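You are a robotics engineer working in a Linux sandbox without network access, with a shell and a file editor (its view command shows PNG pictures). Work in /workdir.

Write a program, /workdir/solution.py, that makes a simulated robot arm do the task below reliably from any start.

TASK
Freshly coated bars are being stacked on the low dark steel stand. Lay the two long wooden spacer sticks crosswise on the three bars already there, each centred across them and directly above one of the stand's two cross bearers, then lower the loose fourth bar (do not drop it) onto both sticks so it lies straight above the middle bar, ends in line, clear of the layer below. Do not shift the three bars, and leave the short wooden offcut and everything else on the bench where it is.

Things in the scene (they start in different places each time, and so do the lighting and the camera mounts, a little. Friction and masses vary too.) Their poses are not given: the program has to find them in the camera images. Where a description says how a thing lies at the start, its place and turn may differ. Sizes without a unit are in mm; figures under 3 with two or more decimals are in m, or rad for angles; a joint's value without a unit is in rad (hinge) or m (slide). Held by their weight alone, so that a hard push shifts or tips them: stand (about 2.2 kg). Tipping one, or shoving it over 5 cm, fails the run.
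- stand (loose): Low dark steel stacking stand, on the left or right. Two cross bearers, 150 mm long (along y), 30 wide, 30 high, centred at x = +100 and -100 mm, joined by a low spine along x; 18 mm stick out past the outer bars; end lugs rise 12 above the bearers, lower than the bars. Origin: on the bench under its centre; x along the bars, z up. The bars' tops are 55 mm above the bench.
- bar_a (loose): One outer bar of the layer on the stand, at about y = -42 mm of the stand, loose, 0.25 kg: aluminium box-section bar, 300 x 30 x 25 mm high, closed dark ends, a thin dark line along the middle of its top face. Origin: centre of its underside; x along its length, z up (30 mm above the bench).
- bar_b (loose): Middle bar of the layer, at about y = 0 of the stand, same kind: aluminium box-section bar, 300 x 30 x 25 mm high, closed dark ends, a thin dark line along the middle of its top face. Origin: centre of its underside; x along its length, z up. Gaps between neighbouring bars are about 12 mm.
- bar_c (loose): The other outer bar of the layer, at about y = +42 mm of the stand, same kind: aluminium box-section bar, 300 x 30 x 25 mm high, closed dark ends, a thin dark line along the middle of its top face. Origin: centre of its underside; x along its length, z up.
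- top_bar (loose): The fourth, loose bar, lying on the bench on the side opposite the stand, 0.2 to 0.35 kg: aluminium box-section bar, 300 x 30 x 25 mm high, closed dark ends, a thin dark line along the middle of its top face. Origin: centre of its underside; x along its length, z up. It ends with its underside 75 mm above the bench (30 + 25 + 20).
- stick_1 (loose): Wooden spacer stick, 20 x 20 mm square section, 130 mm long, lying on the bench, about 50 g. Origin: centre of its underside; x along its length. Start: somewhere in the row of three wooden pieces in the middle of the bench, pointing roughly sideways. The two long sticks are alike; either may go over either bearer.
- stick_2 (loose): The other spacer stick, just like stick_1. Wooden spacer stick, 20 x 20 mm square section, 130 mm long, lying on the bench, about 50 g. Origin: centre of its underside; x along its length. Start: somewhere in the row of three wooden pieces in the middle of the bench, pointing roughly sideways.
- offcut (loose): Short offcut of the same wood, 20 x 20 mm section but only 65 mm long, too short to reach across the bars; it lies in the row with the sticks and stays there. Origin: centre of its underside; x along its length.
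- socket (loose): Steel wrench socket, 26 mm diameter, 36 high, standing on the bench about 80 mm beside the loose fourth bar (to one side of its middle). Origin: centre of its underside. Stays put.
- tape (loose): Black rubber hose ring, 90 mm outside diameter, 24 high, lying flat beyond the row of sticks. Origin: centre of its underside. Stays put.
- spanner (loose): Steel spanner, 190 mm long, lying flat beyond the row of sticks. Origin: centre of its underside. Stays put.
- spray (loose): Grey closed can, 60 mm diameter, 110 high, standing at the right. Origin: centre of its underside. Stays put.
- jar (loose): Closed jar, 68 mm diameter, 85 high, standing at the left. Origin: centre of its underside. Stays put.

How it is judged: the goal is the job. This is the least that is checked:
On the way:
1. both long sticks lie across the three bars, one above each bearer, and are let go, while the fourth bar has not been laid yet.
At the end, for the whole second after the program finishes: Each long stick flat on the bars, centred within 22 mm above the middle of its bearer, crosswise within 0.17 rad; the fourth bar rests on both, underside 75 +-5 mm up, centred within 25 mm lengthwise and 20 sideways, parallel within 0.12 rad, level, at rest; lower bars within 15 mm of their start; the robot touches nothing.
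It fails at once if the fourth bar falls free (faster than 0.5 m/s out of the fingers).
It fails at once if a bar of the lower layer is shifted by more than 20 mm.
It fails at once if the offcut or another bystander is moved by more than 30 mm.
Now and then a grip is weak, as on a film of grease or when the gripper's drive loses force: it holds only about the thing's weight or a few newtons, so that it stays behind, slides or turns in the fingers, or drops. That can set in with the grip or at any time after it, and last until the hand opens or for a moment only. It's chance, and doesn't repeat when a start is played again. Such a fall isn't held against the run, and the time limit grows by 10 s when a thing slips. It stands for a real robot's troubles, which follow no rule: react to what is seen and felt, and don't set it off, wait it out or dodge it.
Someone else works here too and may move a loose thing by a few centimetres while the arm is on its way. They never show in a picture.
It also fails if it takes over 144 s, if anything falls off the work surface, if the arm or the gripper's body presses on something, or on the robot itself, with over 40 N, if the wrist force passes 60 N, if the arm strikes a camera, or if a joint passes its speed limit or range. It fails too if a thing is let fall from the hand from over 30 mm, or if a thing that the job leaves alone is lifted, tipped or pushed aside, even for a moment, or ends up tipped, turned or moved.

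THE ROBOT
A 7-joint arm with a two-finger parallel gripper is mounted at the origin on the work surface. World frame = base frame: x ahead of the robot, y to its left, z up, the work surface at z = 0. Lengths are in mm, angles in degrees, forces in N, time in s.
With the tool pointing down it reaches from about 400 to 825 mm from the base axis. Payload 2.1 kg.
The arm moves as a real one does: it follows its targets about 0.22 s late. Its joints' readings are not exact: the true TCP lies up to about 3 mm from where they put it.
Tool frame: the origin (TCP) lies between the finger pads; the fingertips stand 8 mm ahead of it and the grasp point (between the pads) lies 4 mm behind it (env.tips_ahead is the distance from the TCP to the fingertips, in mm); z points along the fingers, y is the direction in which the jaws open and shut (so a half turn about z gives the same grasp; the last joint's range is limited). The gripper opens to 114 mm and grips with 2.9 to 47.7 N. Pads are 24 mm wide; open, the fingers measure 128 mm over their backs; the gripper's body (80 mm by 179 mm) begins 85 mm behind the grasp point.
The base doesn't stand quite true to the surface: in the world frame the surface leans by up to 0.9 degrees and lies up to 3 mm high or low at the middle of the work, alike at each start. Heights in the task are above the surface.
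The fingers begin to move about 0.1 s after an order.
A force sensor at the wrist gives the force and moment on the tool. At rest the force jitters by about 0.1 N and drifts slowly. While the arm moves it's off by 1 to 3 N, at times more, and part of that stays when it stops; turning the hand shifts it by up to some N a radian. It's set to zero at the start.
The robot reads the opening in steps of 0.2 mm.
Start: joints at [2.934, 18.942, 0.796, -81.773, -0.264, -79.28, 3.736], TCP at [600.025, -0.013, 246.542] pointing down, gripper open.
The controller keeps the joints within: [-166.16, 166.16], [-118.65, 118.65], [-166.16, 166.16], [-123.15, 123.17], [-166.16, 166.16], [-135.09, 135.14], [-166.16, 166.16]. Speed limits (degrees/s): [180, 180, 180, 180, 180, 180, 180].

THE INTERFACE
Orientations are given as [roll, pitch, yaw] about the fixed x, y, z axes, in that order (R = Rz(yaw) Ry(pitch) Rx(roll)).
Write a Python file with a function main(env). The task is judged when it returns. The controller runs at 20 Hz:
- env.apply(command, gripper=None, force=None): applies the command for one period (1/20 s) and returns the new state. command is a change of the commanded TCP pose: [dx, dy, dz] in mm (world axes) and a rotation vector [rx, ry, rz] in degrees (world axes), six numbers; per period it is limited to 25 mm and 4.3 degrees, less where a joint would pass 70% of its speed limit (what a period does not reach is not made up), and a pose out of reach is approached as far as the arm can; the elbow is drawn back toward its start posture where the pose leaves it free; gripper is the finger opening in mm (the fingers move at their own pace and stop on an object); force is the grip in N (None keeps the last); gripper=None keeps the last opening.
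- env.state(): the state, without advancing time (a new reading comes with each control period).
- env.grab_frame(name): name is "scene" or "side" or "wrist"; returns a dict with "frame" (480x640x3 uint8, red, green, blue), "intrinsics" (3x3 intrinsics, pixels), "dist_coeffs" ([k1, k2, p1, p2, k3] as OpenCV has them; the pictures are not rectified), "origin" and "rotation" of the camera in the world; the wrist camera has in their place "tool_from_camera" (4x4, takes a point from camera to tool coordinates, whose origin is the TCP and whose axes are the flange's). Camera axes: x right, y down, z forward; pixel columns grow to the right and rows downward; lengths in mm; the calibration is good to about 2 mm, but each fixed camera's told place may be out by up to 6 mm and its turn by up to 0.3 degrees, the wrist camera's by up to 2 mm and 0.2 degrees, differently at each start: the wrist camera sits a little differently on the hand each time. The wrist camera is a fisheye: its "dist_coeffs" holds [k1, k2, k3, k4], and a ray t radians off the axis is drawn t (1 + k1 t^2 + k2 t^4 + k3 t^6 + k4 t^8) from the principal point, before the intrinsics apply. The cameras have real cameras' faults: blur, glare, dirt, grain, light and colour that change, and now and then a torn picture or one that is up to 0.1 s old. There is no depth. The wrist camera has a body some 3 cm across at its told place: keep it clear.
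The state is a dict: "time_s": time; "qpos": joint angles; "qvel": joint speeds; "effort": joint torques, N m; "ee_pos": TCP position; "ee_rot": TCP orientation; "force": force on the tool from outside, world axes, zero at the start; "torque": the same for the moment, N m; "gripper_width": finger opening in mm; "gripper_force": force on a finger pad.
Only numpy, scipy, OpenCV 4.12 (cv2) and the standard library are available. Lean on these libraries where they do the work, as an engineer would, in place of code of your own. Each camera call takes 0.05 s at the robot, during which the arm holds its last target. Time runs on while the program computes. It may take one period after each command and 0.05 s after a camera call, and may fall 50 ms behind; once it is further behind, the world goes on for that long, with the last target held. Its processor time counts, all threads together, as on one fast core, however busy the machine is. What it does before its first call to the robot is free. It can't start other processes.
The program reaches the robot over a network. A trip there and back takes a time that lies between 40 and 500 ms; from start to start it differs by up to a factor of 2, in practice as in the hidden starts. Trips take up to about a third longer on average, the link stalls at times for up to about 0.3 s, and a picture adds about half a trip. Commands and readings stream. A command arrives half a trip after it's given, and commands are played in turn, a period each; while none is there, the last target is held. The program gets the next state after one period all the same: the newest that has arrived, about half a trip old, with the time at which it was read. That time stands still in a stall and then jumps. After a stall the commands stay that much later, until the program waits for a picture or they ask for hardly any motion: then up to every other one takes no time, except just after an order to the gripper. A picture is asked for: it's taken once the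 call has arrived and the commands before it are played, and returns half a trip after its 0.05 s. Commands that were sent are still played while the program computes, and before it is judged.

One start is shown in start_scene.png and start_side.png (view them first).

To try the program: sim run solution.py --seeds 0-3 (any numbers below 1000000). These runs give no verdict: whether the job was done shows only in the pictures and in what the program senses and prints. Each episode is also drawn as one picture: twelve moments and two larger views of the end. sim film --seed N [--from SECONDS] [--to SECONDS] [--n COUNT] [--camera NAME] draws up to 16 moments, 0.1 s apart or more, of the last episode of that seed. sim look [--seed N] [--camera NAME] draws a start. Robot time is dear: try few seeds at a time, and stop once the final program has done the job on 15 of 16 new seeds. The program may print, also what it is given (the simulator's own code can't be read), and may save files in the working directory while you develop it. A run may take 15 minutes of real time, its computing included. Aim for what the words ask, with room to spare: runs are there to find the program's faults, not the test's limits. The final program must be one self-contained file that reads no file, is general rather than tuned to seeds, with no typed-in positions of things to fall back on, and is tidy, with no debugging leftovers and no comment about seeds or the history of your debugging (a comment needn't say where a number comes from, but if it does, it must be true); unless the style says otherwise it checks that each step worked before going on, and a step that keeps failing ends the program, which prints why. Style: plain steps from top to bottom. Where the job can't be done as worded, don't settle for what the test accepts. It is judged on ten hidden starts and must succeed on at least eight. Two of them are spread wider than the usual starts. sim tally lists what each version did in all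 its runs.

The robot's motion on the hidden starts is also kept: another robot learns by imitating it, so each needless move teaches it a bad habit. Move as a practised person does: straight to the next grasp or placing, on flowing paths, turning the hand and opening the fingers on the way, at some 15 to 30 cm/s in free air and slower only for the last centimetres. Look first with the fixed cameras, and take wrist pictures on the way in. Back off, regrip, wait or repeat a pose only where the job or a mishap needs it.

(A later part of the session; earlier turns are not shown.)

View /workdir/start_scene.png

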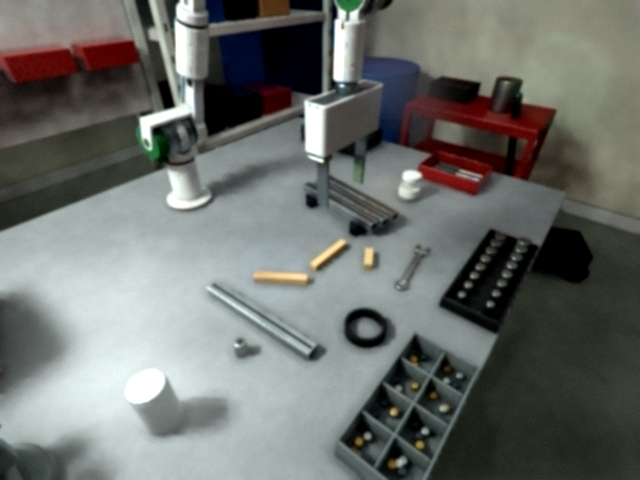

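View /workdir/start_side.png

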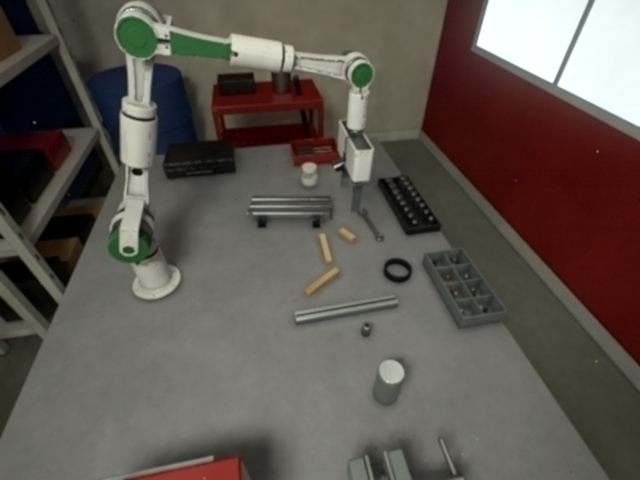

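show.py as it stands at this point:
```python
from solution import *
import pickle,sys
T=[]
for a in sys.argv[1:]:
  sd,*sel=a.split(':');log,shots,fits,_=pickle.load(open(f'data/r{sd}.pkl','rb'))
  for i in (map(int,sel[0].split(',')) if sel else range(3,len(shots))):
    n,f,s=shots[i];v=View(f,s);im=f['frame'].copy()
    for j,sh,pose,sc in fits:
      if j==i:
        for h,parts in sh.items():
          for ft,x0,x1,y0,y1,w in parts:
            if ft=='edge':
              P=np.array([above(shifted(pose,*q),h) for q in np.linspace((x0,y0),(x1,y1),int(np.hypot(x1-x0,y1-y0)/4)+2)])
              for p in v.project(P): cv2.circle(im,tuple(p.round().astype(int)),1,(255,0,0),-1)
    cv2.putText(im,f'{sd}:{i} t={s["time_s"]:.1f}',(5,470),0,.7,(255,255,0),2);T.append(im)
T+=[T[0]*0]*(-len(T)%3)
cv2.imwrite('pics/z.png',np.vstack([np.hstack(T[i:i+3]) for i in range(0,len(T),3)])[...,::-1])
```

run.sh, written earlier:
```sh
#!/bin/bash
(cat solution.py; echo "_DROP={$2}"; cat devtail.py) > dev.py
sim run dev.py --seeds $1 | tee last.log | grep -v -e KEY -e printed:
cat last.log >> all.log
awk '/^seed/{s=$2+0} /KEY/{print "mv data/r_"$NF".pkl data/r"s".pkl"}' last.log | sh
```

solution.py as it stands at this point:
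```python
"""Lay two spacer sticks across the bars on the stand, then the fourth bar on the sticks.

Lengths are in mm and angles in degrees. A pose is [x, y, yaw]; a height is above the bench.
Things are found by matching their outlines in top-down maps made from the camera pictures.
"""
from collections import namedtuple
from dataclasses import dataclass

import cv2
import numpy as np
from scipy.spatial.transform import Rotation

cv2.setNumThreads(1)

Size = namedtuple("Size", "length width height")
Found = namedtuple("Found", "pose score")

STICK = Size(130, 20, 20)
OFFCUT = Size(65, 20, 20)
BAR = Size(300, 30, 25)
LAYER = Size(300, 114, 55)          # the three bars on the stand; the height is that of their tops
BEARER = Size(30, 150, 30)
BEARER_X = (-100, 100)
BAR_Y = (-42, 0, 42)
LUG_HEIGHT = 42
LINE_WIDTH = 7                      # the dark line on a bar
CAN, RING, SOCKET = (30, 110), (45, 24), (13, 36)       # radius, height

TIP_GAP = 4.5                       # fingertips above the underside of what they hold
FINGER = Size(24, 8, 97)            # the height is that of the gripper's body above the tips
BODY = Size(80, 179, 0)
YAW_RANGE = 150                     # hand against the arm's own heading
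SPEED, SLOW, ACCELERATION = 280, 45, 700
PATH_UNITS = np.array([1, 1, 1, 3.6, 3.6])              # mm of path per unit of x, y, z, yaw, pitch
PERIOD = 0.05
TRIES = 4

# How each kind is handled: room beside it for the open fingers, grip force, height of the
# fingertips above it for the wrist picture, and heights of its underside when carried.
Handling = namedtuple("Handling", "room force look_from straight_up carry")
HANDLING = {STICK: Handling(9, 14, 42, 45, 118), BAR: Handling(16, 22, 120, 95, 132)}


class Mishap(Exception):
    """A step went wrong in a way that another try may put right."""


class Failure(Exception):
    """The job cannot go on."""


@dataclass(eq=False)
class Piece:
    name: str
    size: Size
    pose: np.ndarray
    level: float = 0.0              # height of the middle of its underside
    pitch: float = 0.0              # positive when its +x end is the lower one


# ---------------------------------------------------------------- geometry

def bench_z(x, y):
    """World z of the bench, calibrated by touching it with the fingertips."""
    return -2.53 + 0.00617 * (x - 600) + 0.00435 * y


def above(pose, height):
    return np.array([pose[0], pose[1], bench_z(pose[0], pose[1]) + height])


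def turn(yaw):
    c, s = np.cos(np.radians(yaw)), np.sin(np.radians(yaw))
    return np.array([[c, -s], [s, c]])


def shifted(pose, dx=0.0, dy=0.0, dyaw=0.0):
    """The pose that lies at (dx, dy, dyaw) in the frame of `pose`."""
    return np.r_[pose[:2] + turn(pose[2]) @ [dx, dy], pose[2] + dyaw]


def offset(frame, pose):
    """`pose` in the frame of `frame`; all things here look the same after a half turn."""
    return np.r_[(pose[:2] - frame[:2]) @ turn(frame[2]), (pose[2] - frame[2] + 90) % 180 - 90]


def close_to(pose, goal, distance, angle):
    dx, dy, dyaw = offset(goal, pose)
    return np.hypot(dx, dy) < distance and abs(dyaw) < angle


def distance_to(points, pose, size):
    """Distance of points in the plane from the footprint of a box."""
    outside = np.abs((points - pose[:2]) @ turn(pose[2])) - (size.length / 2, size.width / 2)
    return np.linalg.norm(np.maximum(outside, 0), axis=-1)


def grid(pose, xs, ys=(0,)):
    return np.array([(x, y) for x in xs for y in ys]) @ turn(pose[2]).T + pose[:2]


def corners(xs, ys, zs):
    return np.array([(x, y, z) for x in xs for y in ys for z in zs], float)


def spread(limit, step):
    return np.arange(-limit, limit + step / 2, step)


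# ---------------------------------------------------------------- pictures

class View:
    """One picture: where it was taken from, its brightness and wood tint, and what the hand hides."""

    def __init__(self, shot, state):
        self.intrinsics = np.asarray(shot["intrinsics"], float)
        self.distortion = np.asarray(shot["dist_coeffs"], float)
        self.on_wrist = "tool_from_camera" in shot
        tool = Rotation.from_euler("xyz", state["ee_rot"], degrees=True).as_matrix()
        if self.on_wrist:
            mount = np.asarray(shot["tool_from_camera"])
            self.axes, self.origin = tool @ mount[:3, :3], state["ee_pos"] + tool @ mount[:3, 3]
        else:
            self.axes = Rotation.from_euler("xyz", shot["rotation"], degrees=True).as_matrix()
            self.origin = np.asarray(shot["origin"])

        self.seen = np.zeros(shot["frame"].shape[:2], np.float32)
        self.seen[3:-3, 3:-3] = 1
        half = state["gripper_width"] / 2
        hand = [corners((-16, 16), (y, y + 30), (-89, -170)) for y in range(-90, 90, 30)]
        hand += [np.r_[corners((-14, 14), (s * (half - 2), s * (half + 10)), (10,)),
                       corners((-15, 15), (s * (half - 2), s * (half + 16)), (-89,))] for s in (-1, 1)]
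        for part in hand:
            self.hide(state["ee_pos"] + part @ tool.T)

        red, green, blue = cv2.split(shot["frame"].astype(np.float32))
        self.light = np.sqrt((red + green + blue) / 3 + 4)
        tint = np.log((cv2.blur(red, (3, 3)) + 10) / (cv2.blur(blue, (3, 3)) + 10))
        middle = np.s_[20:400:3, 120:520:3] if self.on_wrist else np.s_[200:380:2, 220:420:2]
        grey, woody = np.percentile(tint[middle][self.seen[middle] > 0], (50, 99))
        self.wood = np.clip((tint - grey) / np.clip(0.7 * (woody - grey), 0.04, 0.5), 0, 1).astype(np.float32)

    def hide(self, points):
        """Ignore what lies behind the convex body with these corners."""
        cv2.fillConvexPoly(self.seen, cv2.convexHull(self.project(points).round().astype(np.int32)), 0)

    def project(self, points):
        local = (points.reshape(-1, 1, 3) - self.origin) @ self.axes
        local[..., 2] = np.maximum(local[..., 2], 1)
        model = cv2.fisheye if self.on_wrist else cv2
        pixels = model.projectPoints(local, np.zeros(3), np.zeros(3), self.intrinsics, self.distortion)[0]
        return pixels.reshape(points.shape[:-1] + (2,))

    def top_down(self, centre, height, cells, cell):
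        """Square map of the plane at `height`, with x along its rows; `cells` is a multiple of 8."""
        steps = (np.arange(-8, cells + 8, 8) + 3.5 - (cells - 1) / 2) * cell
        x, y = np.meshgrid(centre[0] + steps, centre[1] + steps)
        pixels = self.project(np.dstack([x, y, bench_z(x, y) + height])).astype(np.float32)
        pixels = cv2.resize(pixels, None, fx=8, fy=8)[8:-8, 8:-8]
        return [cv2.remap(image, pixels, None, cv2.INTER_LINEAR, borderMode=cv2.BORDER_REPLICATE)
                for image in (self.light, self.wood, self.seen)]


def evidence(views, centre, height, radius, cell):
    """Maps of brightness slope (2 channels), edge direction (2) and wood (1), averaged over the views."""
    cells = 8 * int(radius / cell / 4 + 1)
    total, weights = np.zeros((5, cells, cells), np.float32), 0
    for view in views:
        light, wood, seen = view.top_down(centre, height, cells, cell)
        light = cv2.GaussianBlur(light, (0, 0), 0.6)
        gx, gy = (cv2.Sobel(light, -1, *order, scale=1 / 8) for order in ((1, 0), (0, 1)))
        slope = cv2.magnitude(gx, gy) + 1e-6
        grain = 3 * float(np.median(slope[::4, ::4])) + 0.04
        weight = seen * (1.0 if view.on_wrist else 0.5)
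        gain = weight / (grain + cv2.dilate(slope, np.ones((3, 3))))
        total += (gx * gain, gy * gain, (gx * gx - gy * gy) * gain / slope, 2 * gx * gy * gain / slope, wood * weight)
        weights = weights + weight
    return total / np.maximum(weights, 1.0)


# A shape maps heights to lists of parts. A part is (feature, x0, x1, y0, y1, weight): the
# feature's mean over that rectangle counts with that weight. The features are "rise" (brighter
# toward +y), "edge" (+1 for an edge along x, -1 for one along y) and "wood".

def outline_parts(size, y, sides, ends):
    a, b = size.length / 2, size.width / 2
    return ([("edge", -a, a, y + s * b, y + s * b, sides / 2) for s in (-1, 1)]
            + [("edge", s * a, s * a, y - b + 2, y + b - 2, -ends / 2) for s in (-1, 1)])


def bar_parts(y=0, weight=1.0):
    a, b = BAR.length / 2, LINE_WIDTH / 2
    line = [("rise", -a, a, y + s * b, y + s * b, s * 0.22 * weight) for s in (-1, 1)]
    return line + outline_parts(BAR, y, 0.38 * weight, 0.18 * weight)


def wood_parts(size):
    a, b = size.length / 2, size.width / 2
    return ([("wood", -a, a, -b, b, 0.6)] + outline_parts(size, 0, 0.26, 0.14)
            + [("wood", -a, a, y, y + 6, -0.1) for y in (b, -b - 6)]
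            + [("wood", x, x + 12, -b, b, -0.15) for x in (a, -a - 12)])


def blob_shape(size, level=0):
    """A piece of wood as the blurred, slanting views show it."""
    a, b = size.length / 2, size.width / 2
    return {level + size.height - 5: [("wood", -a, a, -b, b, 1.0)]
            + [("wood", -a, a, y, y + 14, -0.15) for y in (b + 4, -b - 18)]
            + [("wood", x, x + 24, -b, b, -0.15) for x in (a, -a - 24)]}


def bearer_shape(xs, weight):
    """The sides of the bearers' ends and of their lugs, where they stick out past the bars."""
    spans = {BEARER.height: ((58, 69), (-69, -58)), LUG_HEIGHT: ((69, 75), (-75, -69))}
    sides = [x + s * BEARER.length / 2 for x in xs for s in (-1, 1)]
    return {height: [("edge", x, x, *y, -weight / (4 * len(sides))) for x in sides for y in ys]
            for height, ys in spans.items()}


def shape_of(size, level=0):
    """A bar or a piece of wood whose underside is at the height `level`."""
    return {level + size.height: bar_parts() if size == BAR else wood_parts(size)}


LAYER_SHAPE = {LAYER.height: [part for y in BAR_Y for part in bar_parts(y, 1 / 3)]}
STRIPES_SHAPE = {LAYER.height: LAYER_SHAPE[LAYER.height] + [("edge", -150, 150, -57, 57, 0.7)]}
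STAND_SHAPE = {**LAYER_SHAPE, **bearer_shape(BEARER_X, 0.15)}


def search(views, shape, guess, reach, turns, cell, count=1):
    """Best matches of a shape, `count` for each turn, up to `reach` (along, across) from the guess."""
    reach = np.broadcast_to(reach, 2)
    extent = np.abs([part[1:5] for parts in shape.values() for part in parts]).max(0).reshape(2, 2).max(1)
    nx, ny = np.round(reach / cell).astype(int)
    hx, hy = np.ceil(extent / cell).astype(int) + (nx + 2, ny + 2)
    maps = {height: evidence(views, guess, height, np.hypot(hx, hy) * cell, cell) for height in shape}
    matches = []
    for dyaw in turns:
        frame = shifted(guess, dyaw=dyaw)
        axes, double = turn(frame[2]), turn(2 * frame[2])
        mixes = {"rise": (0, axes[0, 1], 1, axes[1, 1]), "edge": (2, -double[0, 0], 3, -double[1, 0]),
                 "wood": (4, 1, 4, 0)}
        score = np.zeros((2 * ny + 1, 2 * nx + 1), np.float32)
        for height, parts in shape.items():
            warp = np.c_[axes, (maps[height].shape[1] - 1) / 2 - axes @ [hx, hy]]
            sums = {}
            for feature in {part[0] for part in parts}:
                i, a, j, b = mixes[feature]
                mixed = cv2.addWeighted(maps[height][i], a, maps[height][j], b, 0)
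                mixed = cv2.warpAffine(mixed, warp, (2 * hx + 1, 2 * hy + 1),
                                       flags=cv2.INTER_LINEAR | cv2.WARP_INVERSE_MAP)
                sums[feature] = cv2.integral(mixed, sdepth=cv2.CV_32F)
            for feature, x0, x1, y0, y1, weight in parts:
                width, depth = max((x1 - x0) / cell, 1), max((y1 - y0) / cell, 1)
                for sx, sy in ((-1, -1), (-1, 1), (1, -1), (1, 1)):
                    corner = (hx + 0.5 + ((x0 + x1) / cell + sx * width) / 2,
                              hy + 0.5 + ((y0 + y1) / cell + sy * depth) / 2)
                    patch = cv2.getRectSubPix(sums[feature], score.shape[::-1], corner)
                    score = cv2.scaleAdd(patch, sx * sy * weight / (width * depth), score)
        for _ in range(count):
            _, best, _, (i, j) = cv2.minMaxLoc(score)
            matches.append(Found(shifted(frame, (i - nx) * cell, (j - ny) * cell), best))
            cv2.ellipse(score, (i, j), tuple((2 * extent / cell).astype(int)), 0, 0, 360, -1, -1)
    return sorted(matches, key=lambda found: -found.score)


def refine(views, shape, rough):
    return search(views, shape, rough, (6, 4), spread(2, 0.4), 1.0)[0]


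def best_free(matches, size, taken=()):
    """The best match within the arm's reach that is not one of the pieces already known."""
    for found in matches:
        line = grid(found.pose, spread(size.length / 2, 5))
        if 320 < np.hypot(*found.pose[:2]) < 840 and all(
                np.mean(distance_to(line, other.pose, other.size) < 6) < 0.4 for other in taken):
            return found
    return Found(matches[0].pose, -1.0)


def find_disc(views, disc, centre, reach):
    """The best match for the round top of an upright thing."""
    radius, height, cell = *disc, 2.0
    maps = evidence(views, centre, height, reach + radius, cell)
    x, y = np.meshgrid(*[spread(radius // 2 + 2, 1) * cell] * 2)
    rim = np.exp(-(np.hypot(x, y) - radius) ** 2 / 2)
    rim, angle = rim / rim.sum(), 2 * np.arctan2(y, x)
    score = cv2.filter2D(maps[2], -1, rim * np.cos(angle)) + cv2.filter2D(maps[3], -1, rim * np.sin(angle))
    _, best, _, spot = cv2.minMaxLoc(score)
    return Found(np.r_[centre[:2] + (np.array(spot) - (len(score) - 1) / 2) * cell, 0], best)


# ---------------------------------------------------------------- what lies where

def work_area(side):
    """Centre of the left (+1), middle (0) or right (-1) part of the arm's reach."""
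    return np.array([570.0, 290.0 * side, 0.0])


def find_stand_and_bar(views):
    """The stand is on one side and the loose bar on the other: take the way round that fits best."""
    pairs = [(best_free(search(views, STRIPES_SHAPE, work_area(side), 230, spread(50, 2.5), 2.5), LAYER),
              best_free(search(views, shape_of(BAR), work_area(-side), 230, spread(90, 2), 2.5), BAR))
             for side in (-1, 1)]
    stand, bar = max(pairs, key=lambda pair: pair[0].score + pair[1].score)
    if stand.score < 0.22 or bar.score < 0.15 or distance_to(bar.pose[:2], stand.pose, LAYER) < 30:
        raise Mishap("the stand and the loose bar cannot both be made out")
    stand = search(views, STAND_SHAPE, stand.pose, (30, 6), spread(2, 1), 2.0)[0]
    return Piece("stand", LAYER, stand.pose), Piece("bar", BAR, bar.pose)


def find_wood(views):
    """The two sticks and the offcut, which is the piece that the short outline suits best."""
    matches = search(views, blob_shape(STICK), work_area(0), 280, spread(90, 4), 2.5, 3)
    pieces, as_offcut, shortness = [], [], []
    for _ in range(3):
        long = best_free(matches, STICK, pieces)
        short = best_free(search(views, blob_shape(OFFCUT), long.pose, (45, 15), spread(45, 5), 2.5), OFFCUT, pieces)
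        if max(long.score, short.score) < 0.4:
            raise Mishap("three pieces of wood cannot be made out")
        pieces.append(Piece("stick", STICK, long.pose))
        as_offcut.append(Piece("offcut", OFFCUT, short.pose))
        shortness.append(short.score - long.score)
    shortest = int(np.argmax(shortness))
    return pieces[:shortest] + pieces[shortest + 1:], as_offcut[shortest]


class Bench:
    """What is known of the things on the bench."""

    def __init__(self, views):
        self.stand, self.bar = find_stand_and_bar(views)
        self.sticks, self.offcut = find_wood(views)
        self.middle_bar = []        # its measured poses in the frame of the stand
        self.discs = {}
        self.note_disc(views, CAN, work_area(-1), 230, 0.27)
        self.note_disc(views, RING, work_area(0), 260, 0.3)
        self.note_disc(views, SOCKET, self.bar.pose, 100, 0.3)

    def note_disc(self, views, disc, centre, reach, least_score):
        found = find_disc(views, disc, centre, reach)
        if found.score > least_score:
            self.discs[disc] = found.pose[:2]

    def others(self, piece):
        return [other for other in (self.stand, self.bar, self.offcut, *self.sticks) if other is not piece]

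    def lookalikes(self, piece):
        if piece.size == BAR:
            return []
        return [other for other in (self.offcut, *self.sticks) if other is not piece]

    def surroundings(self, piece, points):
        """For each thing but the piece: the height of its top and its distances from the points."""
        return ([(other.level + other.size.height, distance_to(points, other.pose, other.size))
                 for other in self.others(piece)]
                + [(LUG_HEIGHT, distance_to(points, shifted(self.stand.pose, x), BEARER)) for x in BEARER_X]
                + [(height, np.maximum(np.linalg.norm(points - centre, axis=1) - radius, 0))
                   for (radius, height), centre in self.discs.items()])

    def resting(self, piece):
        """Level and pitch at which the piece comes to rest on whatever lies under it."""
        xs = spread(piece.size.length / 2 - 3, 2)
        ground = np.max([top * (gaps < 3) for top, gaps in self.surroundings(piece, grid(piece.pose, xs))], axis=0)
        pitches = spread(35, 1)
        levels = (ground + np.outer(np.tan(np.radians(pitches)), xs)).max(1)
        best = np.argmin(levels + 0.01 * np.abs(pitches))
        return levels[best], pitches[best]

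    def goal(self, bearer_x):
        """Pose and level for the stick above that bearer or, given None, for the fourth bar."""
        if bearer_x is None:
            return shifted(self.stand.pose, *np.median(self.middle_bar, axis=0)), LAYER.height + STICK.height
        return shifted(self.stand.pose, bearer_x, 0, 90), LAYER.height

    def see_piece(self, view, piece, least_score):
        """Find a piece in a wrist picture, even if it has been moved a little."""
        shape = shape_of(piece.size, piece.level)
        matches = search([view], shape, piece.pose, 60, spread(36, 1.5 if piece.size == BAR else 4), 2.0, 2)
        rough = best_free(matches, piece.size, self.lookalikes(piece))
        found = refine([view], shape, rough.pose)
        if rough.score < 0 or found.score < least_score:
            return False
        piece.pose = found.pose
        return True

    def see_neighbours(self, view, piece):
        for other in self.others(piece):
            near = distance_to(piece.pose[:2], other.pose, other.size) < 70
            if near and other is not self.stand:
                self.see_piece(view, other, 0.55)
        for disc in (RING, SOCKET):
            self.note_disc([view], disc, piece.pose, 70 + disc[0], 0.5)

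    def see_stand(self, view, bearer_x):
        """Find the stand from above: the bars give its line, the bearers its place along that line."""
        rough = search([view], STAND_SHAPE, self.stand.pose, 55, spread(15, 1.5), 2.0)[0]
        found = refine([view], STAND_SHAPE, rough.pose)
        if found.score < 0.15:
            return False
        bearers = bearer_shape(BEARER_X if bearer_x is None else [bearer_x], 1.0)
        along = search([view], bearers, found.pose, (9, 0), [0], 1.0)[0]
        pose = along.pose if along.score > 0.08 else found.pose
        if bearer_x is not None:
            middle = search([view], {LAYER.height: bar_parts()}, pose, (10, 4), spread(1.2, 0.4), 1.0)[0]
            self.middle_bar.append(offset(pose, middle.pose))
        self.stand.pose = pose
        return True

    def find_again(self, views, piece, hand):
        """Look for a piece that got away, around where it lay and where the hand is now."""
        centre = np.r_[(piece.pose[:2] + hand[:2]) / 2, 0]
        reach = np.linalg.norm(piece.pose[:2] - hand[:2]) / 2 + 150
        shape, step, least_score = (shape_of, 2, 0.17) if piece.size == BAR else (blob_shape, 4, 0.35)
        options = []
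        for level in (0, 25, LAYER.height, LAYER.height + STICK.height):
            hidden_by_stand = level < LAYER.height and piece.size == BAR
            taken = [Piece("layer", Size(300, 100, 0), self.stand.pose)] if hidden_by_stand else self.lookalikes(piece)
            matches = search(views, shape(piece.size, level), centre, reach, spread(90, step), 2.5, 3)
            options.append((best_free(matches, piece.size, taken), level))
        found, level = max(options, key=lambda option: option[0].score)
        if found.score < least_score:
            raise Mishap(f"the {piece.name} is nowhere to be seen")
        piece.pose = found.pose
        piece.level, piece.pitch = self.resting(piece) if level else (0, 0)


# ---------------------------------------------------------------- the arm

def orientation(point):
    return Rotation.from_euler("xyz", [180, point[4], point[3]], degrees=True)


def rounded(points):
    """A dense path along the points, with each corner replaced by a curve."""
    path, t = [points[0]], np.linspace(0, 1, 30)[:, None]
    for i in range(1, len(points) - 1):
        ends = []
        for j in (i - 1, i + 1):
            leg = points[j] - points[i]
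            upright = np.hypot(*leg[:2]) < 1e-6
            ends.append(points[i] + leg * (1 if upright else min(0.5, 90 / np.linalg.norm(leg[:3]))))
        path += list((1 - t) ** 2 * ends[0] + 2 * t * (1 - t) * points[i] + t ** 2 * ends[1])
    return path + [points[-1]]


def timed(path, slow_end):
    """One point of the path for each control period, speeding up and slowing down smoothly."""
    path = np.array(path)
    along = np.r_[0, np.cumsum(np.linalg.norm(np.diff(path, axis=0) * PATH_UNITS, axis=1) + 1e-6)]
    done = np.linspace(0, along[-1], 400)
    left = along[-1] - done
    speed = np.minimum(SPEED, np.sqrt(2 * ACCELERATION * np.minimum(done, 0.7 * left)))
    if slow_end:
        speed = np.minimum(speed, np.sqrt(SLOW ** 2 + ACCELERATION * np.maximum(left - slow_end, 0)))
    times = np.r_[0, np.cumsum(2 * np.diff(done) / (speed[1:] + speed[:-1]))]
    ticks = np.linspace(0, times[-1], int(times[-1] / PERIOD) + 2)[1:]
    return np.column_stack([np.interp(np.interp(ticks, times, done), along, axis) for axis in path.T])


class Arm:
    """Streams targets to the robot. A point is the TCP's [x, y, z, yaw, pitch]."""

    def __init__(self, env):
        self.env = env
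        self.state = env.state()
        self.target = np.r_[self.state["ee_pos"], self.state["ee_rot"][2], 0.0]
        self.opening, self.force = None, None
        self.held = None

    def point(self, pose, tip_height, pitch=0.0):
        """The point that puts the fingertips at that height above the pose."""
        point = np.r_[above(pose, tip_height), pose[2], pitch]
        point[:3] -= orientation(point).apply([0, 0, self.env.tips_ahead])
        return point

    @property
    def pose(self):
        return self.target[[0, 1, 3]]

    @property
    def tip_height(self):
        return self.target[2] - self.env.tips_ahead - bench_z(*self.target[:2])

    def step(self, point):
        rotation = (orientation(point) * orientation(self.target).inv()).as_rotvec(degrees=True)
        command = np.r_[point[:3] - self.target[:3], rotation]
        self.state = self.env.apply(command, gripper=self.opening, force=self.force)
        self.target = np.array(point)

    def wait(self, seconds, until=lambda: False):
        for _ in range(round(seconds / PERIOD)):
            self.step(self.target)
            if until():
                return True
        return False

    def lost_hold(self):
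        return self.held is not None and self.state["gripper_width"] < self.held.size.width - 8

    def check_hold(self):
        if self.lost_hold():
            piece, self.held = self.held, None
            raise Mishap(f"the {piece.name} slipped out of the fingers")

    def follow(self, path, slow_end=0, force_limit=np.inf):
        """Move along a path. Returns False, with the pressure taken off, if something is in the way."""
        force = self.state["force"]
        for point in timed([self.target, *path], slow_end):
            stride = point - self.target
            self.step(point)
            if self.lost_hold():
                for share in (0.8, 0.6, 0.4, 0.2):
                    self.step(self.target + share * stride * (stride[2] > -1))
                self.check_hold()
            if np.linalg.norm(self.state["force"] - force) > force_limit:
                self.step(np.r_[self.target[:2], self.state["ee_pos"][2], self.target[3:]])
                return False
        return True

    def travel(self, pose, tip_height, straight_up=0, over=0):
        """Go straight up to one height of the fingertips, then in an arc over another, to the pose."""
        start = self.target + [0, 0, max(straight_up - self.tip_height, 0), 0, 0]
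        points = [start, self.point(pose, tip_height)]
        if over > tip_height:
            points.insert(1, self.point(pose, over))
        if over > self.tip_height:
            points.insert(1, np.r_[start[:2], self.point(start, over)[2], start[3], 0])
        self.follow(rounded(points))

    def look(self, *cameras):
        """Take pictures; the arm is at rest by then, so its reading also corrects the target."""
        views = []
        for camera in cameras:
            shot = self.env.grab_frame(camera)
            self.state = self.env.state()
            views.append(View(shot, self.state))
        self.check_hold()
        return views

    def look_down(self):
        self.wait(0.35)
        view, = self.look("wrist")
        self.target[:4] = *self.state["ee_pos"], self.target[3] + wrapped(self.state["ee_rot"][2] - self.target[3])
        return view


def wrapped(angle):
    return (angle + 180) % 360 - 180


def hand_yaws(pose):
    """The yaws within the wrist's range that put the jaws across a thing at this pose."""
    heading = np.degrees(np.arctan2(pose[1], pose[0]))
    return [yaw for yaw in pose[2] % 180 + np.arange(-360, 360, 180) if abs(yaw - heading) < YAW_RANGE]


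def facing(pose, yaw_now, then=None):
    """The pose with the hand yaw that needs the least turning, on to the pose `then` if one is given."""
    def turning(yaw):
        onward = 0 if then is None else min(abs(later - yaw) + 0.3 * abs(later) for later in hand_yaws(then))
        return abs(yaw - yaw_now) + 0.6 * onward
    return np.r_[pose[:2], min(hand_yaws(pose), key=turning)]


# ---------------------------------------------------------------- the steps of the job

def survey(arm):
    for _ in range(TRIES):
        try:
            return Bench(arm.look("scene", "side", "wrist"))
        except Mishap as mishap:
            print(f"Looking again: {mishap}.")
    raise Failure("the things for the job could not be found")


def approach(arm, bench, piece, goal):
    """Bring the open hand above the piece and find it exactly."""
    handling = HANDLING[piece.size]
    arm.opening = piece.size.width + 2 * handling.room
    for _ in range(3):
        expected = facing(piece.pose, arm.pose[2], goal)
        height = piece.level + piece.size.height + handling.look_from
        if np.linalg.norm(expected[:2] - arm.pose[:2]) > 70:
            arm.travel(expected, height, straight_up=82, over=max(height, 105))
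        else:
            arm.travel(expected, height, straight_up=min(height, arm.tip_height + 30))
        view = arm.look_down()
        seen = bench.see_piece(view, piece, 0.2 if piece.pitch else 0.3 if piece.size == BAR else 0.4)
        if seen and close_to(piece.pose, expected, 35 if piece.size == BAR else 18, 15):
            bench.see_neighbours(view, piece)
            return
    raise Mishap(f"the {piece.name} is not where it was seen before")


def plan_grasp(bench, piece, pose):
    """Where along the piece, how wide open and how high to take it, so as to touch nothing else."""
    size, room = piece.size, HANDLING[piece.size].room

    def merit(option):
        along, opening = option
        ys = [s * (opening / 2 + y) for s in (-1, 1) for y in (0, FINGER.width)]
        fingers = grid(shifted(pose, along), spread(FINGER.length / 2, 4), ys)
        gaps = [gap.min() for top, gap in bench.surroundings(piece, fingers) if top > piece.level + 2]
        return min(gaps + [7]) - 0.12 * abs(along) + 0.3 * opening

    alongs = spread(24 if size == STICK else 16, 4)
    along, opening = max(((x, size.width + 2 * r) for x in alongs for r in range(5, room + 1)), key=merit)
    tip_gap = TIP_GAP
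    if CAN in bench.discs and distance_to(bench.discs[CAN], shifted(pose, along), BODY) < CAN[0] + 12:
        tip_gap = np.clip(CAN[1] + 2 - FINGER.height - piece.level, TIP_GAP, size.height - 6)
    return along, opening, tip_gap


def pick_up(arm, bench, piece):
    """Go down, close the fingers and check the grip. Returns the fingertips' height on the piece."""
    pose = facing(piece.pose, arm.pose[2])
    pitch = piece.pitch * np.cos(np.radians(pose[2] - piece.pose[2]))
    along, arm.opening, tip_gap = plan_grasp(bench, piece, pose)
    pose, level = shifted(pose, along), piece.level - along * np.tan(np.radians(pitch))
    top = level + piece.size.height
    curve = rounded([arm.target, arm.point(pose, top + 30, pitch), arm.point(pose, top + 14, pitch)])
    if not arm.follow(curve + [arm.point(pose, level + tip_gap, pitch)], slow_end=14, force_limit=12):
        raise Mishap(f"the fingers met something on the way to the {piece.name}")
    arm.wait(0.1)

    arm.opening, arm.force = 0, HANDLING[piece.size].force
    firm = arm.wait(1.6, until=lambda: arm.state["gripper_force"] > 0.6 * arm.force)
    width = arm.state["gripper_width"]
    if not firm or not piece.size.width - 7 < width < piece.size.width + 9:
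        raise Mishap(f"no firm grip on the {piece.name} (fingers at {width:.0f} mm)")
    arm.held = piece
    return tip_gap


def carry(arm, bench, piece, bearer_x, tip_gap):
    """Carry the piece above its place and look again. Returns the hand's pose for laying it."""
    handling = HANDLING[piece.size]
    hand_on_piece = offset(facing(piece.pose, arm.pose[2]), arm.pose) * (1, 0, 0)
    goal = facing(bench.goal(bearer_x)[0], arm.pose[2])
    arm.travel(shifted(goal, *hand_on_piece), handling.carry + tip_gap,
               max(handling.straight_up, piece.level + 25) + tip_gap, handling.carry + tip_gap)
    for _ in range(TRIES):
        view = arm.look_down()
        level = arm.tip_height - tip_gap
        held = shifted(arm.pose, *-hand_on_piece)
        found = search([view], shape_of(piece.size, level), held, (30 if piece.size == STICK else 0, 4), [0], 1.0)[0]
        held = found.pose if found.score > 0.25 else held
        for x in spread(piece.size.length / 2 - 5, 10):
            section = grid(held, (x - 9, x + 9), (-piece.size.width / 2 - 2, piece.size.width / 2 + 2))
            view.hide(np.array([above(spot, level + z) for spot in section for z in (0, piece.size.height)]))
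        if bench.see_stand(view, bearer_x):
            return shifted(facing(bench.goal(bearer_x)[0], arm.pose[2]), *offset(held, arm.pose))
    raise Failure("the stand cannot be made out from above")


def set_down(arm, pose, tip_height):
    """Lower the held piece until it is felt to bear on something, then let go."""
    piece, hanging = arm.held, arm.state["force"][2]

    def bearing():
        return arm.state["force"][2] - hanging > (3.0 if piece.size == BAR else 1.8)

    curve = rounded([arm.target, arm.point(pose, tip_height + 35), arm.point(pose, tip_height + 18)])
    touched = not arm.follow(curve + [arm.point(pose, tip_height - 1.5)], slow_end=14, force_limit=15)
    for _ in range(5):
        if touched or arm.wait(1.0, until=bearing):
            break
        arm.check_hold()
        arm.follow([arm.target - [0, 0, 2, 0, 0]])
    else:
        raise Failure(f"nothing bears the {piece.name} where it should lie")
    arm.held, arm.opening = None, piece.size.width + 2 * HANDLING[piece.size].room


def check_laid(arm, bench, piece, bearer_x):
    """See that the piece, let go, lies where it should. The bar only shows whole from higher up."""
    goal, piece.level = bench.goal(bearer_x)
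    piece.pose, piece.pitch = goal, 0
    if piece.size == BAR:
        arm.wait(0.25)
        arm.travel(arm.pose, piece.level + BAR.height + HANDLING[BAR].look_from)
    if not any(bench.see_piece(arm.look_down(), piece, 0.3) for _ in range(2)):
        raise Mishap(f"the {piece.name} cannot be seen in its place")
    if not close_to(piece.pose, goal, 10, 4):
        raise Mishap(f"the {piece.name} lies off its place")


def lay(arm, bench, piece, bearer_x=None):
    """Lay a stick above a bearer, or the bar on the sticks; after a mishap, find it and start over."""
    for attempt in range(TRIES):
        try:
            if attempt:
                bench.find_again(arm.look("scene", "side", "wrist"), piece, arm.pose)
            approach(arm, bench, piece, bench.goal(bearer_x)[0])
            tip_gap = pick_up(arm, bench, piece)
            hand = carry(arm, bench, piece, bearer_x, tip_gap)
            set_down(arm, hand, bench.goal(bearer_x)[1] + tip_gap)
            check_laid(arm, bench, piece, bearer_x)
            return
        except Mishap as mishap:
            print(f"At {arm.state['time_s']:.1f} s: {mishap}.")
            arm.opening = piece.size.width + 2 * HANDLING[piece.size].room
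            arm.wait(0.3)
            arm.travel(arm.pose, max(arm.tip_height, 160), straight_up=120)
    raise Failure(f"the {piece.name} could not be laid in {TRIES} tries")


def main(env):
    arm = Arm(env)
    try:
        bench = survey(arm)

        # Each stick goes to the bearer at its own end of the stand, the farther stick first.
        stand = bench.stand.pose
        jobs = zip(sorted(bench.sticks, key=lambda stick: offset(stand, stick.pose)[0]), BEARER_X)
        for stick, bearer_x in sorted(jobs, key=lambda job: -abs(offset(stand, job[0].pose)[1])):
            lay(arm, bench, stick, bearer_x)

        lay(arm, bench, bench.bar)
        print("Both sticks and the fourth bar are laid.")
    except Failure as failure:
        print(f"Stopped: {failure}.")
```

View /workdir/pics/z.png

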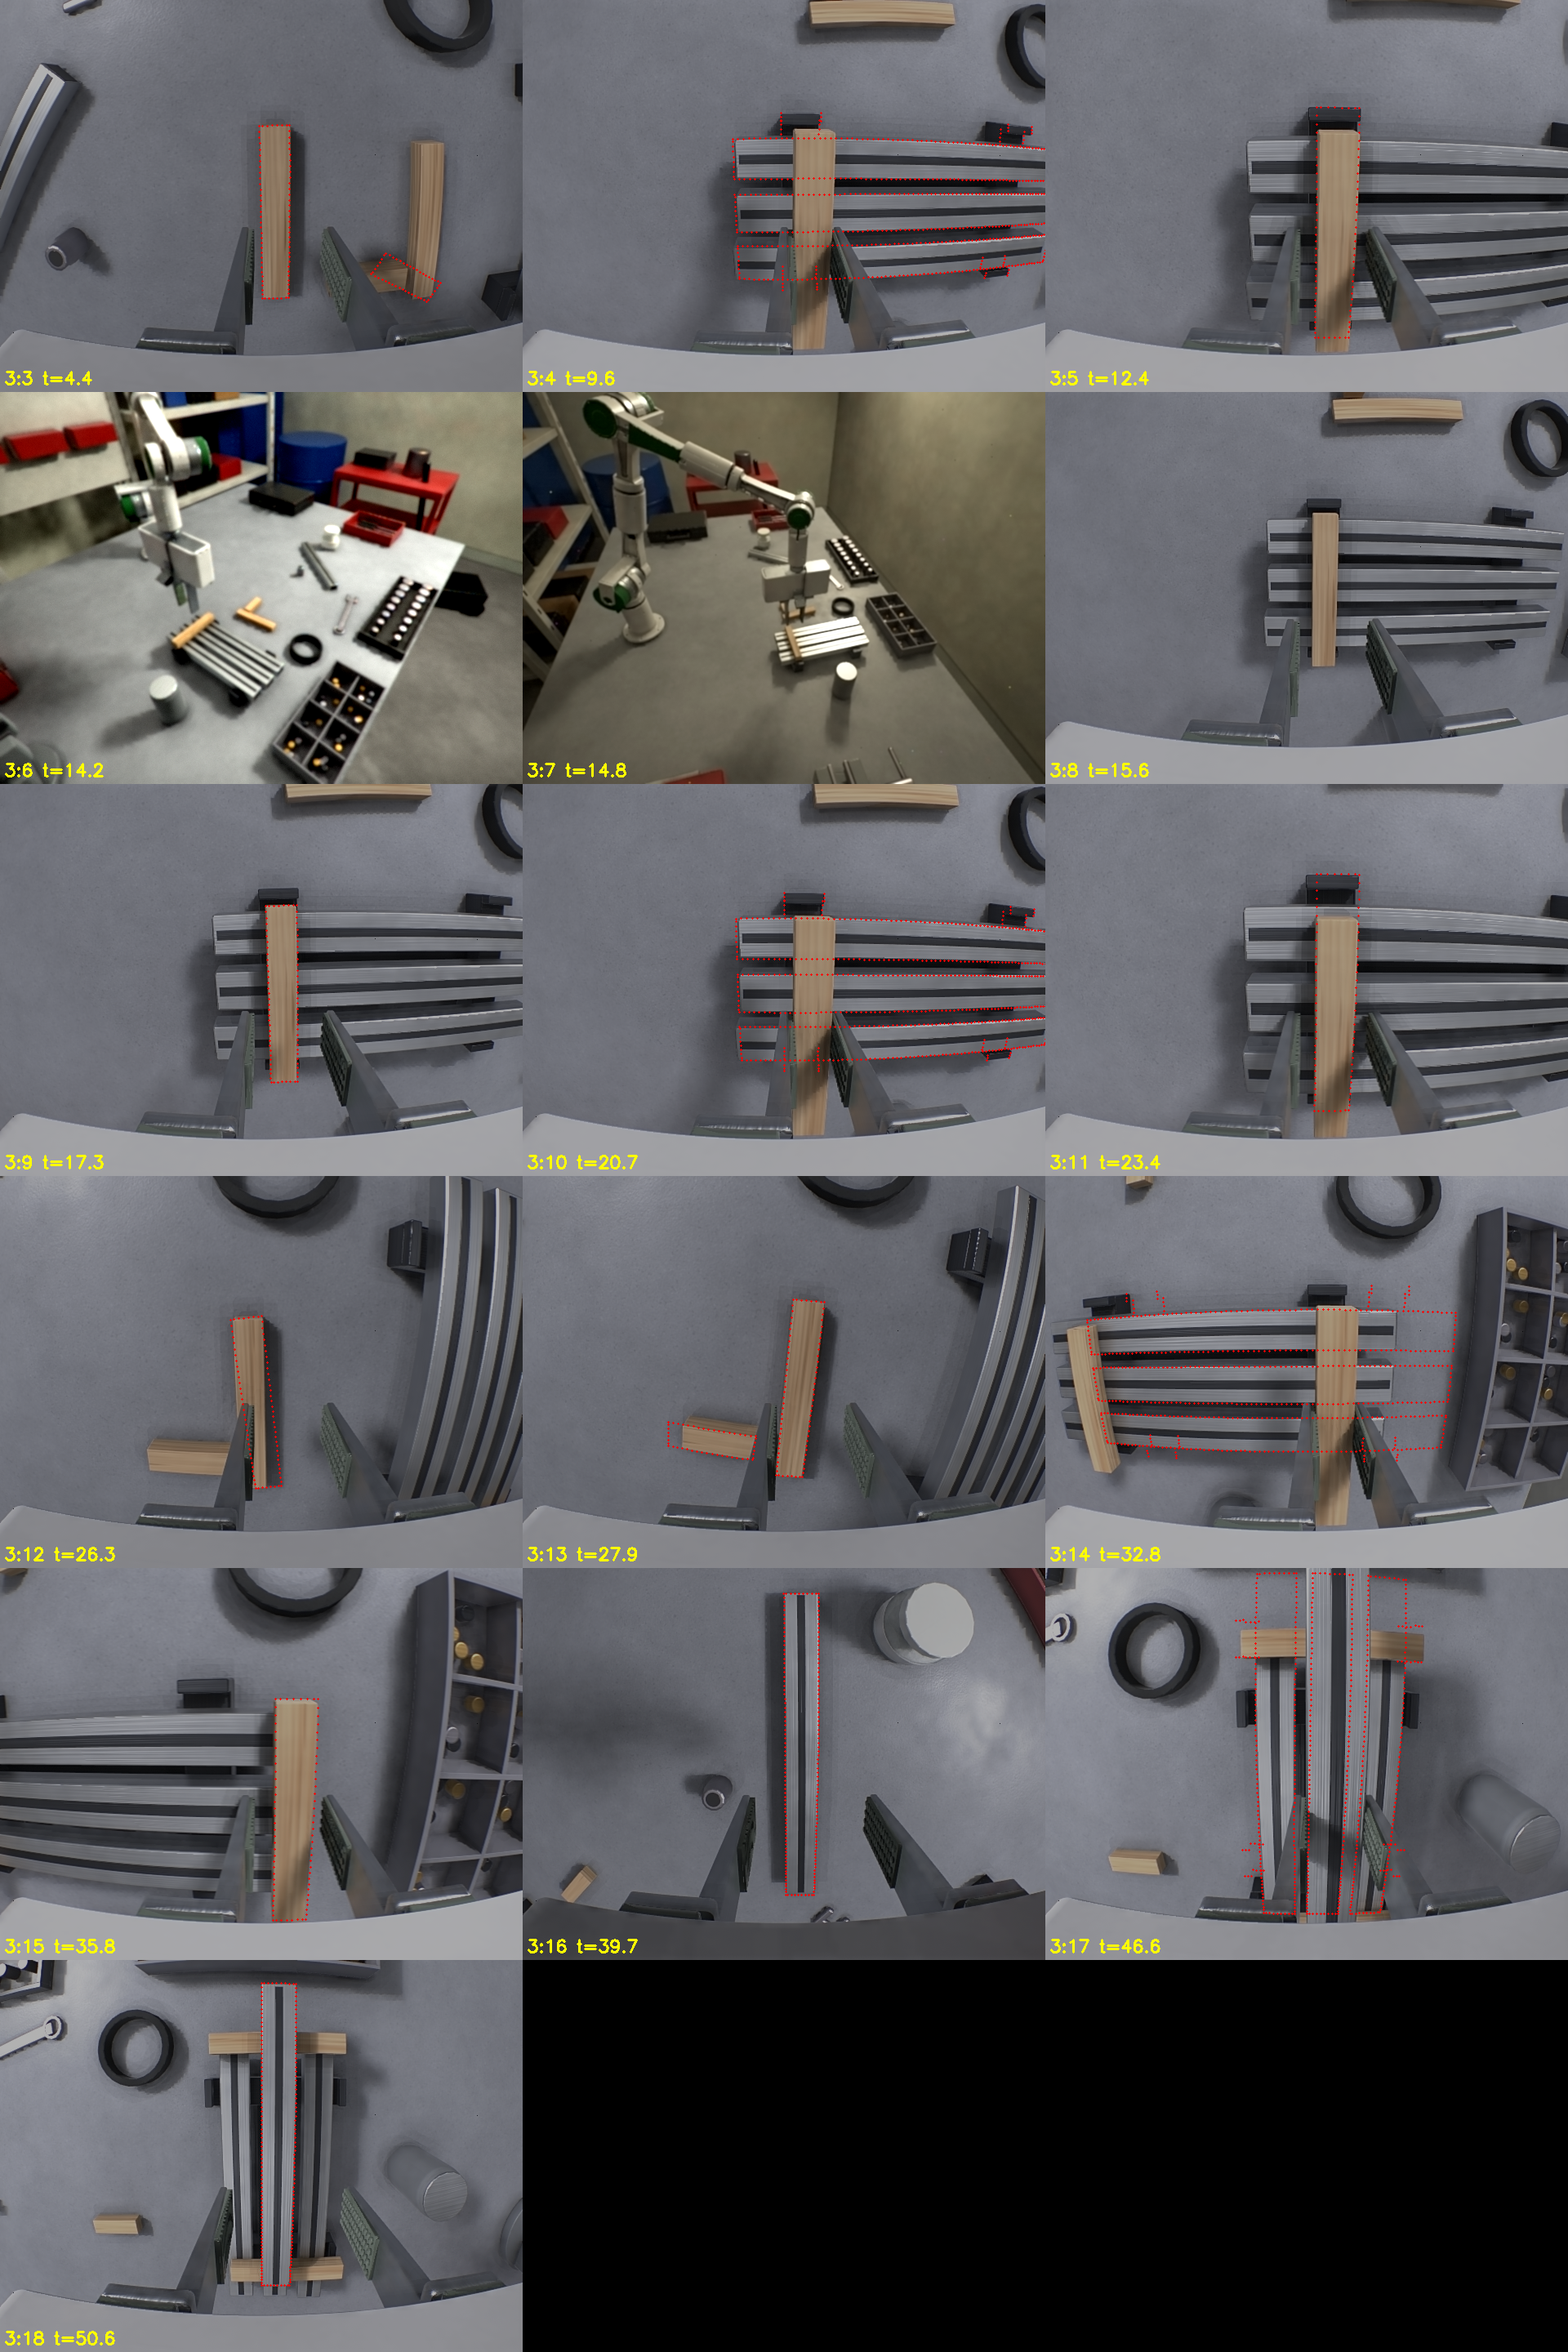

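```bash
cd /workdir; cat > ed.py <<'E'
def edit(*pairs):
    s=open('solution.py').read()
    for a,b in pairs:
        assert s.count(a)==1,(s.count(a),a)
        s=s.replace(a,b)
    open('solution.py','w').write(s)
def between(a,b,new):
    s=open('solution.py').read();i=s.index(a);j=s.index(b,i) if b else len(s)
    open('solution.py','w').write(s[:i]+new+s[j:])
E
python3 - <<'E'
from ed import *
edit(("""        total += (gx * gain, gy * gain, (gx * gx - gy * gy) * gain / slope, 2 * gx * gy * gain / slope, wood * weight)""",
"""        total += (gx * gain, gy * gain, (gx * gx - gy * gy) * gain / slope, 2 * gx * gy * gain / slope,
                  (wood - 0.5) * weight)"""),
('''and wood (1), averaged over the views."""''','''and wood (1).

    They are averaged over the views, and zero where no view can see.
    """'''),
("""    line = [("rise", -a, a, y + s * b, y + s * b, s * 0.22 * weight) for s in (-1, 1)]
""","""    stretches = ((-a, a, 0.16), (-a + 3, -a + 15, 0.03), (a - 15, a - 3, 0.03),
                 (-a - 20, -a + 2, -0.04), (a - 2, a + 20, -0.04))
    line = [("rise", x0, x1, y + s * b, y + s * b, s * share * weight) for x0, x1, share in stretches for s in (-1, 1)]
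"""),
("max(long.score, short.score) < 0.4","max(long.score, short.score) < 0.22"),
("(blob_shape, 4, 0.35)","(blob_shape, 4, 0.2)"),
('''        rough = search([view], STAND_SHAPE, self.stand.pose, 55, spread(15, 1.5), 2.0)[0]
        found = refine([view], STAND_SHAPE, rough.pose)
''','''        shape = stand_shape(self.laid)
        found = refine([view], shape, search([view], shape, self.stand.pose, 55, spread(15, 1.5), 2.0)[0].pose)
'''),
("search(views, STAND_SHAPE,","search(views, stand_shape(),"),
("        self.discs = {}\n","        self.laid = []              # the bearers that have their stick\n        self.discs = {}\n"),
("            lay(arm, bench, stick, bearer_x)\n","            lay(arm, bench, stick, bearer_x)\n            bench.laid.append(bearer_x)\n"),
("search(views, STRIPES_SHAPE,","search(views, stripes_shape(),"),
('''        if np.linalg.norm(expected[:2] - arm.pose[:2]) > 70:
            arm.travel(expected, height, straight_up=82, over=max(height, 105))
        else:
            arm.travel(expected, height,''','''        viewpoint = shifted(expected, -handling.look_back)
        if np.linalg.norm(viewpoint[:2] - arm.pose[:2]) > 70:
            arm.travel(viewpoint, height, straight_up=82, over=max(height, 105))
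        else:
            arm.travel(viewpoint, height,'''),
("0.2 if piece.pitch else 0.3 if piece.size == BAR else 0.4","0.18 if piece.pitch else 0.3 if piece.size == BAR else 0.38"),
)
between("# How each kind","class Mishap",'''# How each kind is handled: room beside it for the open fingers, grip force, how far above and
# behind it the fingertips are for the wrist picture, and heights of its underside when carried.
Handling = namedtuple("Handling", "room force look_from look_back straight_up carry")
HANDLING = {STICK: Handling(9, 14, 50, 22, 45, 118), BAR: Handling(16, 22, 120, 0, 95, 132)}


''')
between("LAYER_SHAPE = {","def search",'''def layer_parts():
    return [part for y in BAR_Y for part in bar_parts(y, 1 / 3)]


def stripes_shape():
    """The three bars as they show from far off: a striped patch."""
    a, b = LAYER.length / 2, LAYER.width / 2
    return {LAYER.height: layer_parts() + [("edge", -a, a, -b, b, 0.7)]}


def stand_shape(sticks_at=()):
    """The stand with its three bars and the sticks that lie on them already."""
    shape = {LAYER.height: layer_parts(), **bearer_shape(BEARER_X, 0.2)}
    if sticks_at:
        a, b = STICK.length / 2, STICK.width / 2
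        shape[LAYER.height + STICK.height] = [("wood", x - b, x + b, -a, a, 0.1) for x in sticks_at]
    return shape


''')
between("    def see_neighbours","        for disc in (RING",'''    def see_neighbours(self, view, piece):
        """Bring the things around the piece up to date, as far as the picture shows them well."""
        for other in (*self.sticks, self.offcut):
            if other is not piece and other.level == 0 and distance_to(piece.pose[:2], other.pose, other.size) < 150:
                matches = search([view], blob_shape(other.size), other.pose, 45, spread(24, 4), 2.0)
                found = best_free(matches, other.size, self.lookalikes(other))
                if found.score > 0.52:
                    other.pose = found.pose
''')
E
./run.sh 24-25 && python3 show.py 24 25
```

View /workdir/pics/z.png

```text
seed 24: ran (55.68 s, 1.93 s of it while the program computed)
  peaks (forces smoothed over 0.04 s; joint_speed as a share of its limit): {'wrist_N': 7.25, 'joint_speed': 0.4}; upsets: ['stick_1 was moved 35 mm at 3.0 s']
      t4.6 pic3 h20 [505.8  80.3 -66.8] 0.33;  t5.7 pic4 h20 [505.8  80.3 -67.2] 0.33;  t6.7 pic5 h20 [505.8  80.3 -66.8] 0.33;At 6.7 s: the stick is not where it was seen before.
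      t11.1 pic9 h20 [504.8  80.2 -66.4] 0.47;  t15.6 pic10 h55 [ 623.  -216.5    0.4] 0.45;  t20.4 pic11 h75 [ 524.  -216.2   90.4] 0.36;
    LAID stick [ 1. -0.  0.] stand [ 624.  -216.5    0.4] mid [-4. -0.  0.]
      t23.4 pic12 h20 [708.4  31.1 -77.2] 0.52;  t27.8 pic13 h55 [ 626.  -217.5    0.8] 0.36;  t30.3 pic14 h75 [ 723.  -217.1   90.8] 0.35;
    LAID stick [-1.  1.  0.] stand [ 624.  -217.5    0.8] mid [ 2. -1.  0.]
      t34.8 pic15 h25 [426.1 365.1  50.4] 0.53;At 38.1 s: the bar slipped out of the fingers.
      t42.3 pic19 h25 [422.7 366.8  50.5] 0.43;  t43.9 pic20 h25 [422.7 366.8  50.5] 0.49;  t50.4 pic21 h55 [ 624.  -214.5    0.4] 0.16;  t54.2 pic22 h100 [ 622.  -215.     0.4] 0.58;
    LAID bar [-1. -0.  0.] stand [ 624.  -214.5    0.4] mid [ 2. -1.  0.]
    Both sticks and the fourth bar are laid.
seed 25: ran (42.24 s, 1.21 s of it while the program computed)
  peaks (forces smoothed over 0.04 s; joint_speed as a share of its limit): {'wrist_N': 12.88, 'joint_speed': 0.47}
      t5.6 pic3 h20 [443.2 -74.4 -66. ] 0.73;  t11.2 pic4 h55 [394.8 254.7  -3.1] 0.42;  t13.9 pic5 h75 [294.8 256.1  86.9] 0.55;
    LAID stick [-4. -0.  0.] stand [394.8 254.7  -3.1] mid [ 3.  -1.   0.4]
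      t17.8 pic6 h20 [546.2 -36.7  26.8] 0.71;  t23.0 pic7 h55 [391.6 250.9  -2.7] 0.41;  t25.8 pic8 h75 [492.5 246.1  87.7] 0.49;
    LAID stick [ 0.  -1.   0.4] stand [391.6 250.9  -2.7] mid [ 1. -1.  0.]
      t29.7 pic9 h25 [ 548.3 -326.4  -76.5] 0.58;  t36.6 pic10 h55 [392.7 252.8  -2.7] 0.22;  t40.6 pic11 h100 [392.6 249.8  -2.5] 0.63;
    LAID bar [-2. -2.  0.] stand [392.7 252.8  -2.7] mid [ 1. -1.  0.]
    Both sticks and the fourth bar are laid.
seed 24 drawn, picture: /workdir/pics/film_37_24.png
seed 25 drawn, picture: /workdir/pics/film_37_25.png
2 run
```

```text
read_image /workdir/pics/z.png failed: ret.returncode=1, ret.stderr=b'convert: the picture is 1920x4800 pixels; each side may be at most 4096\n'
```

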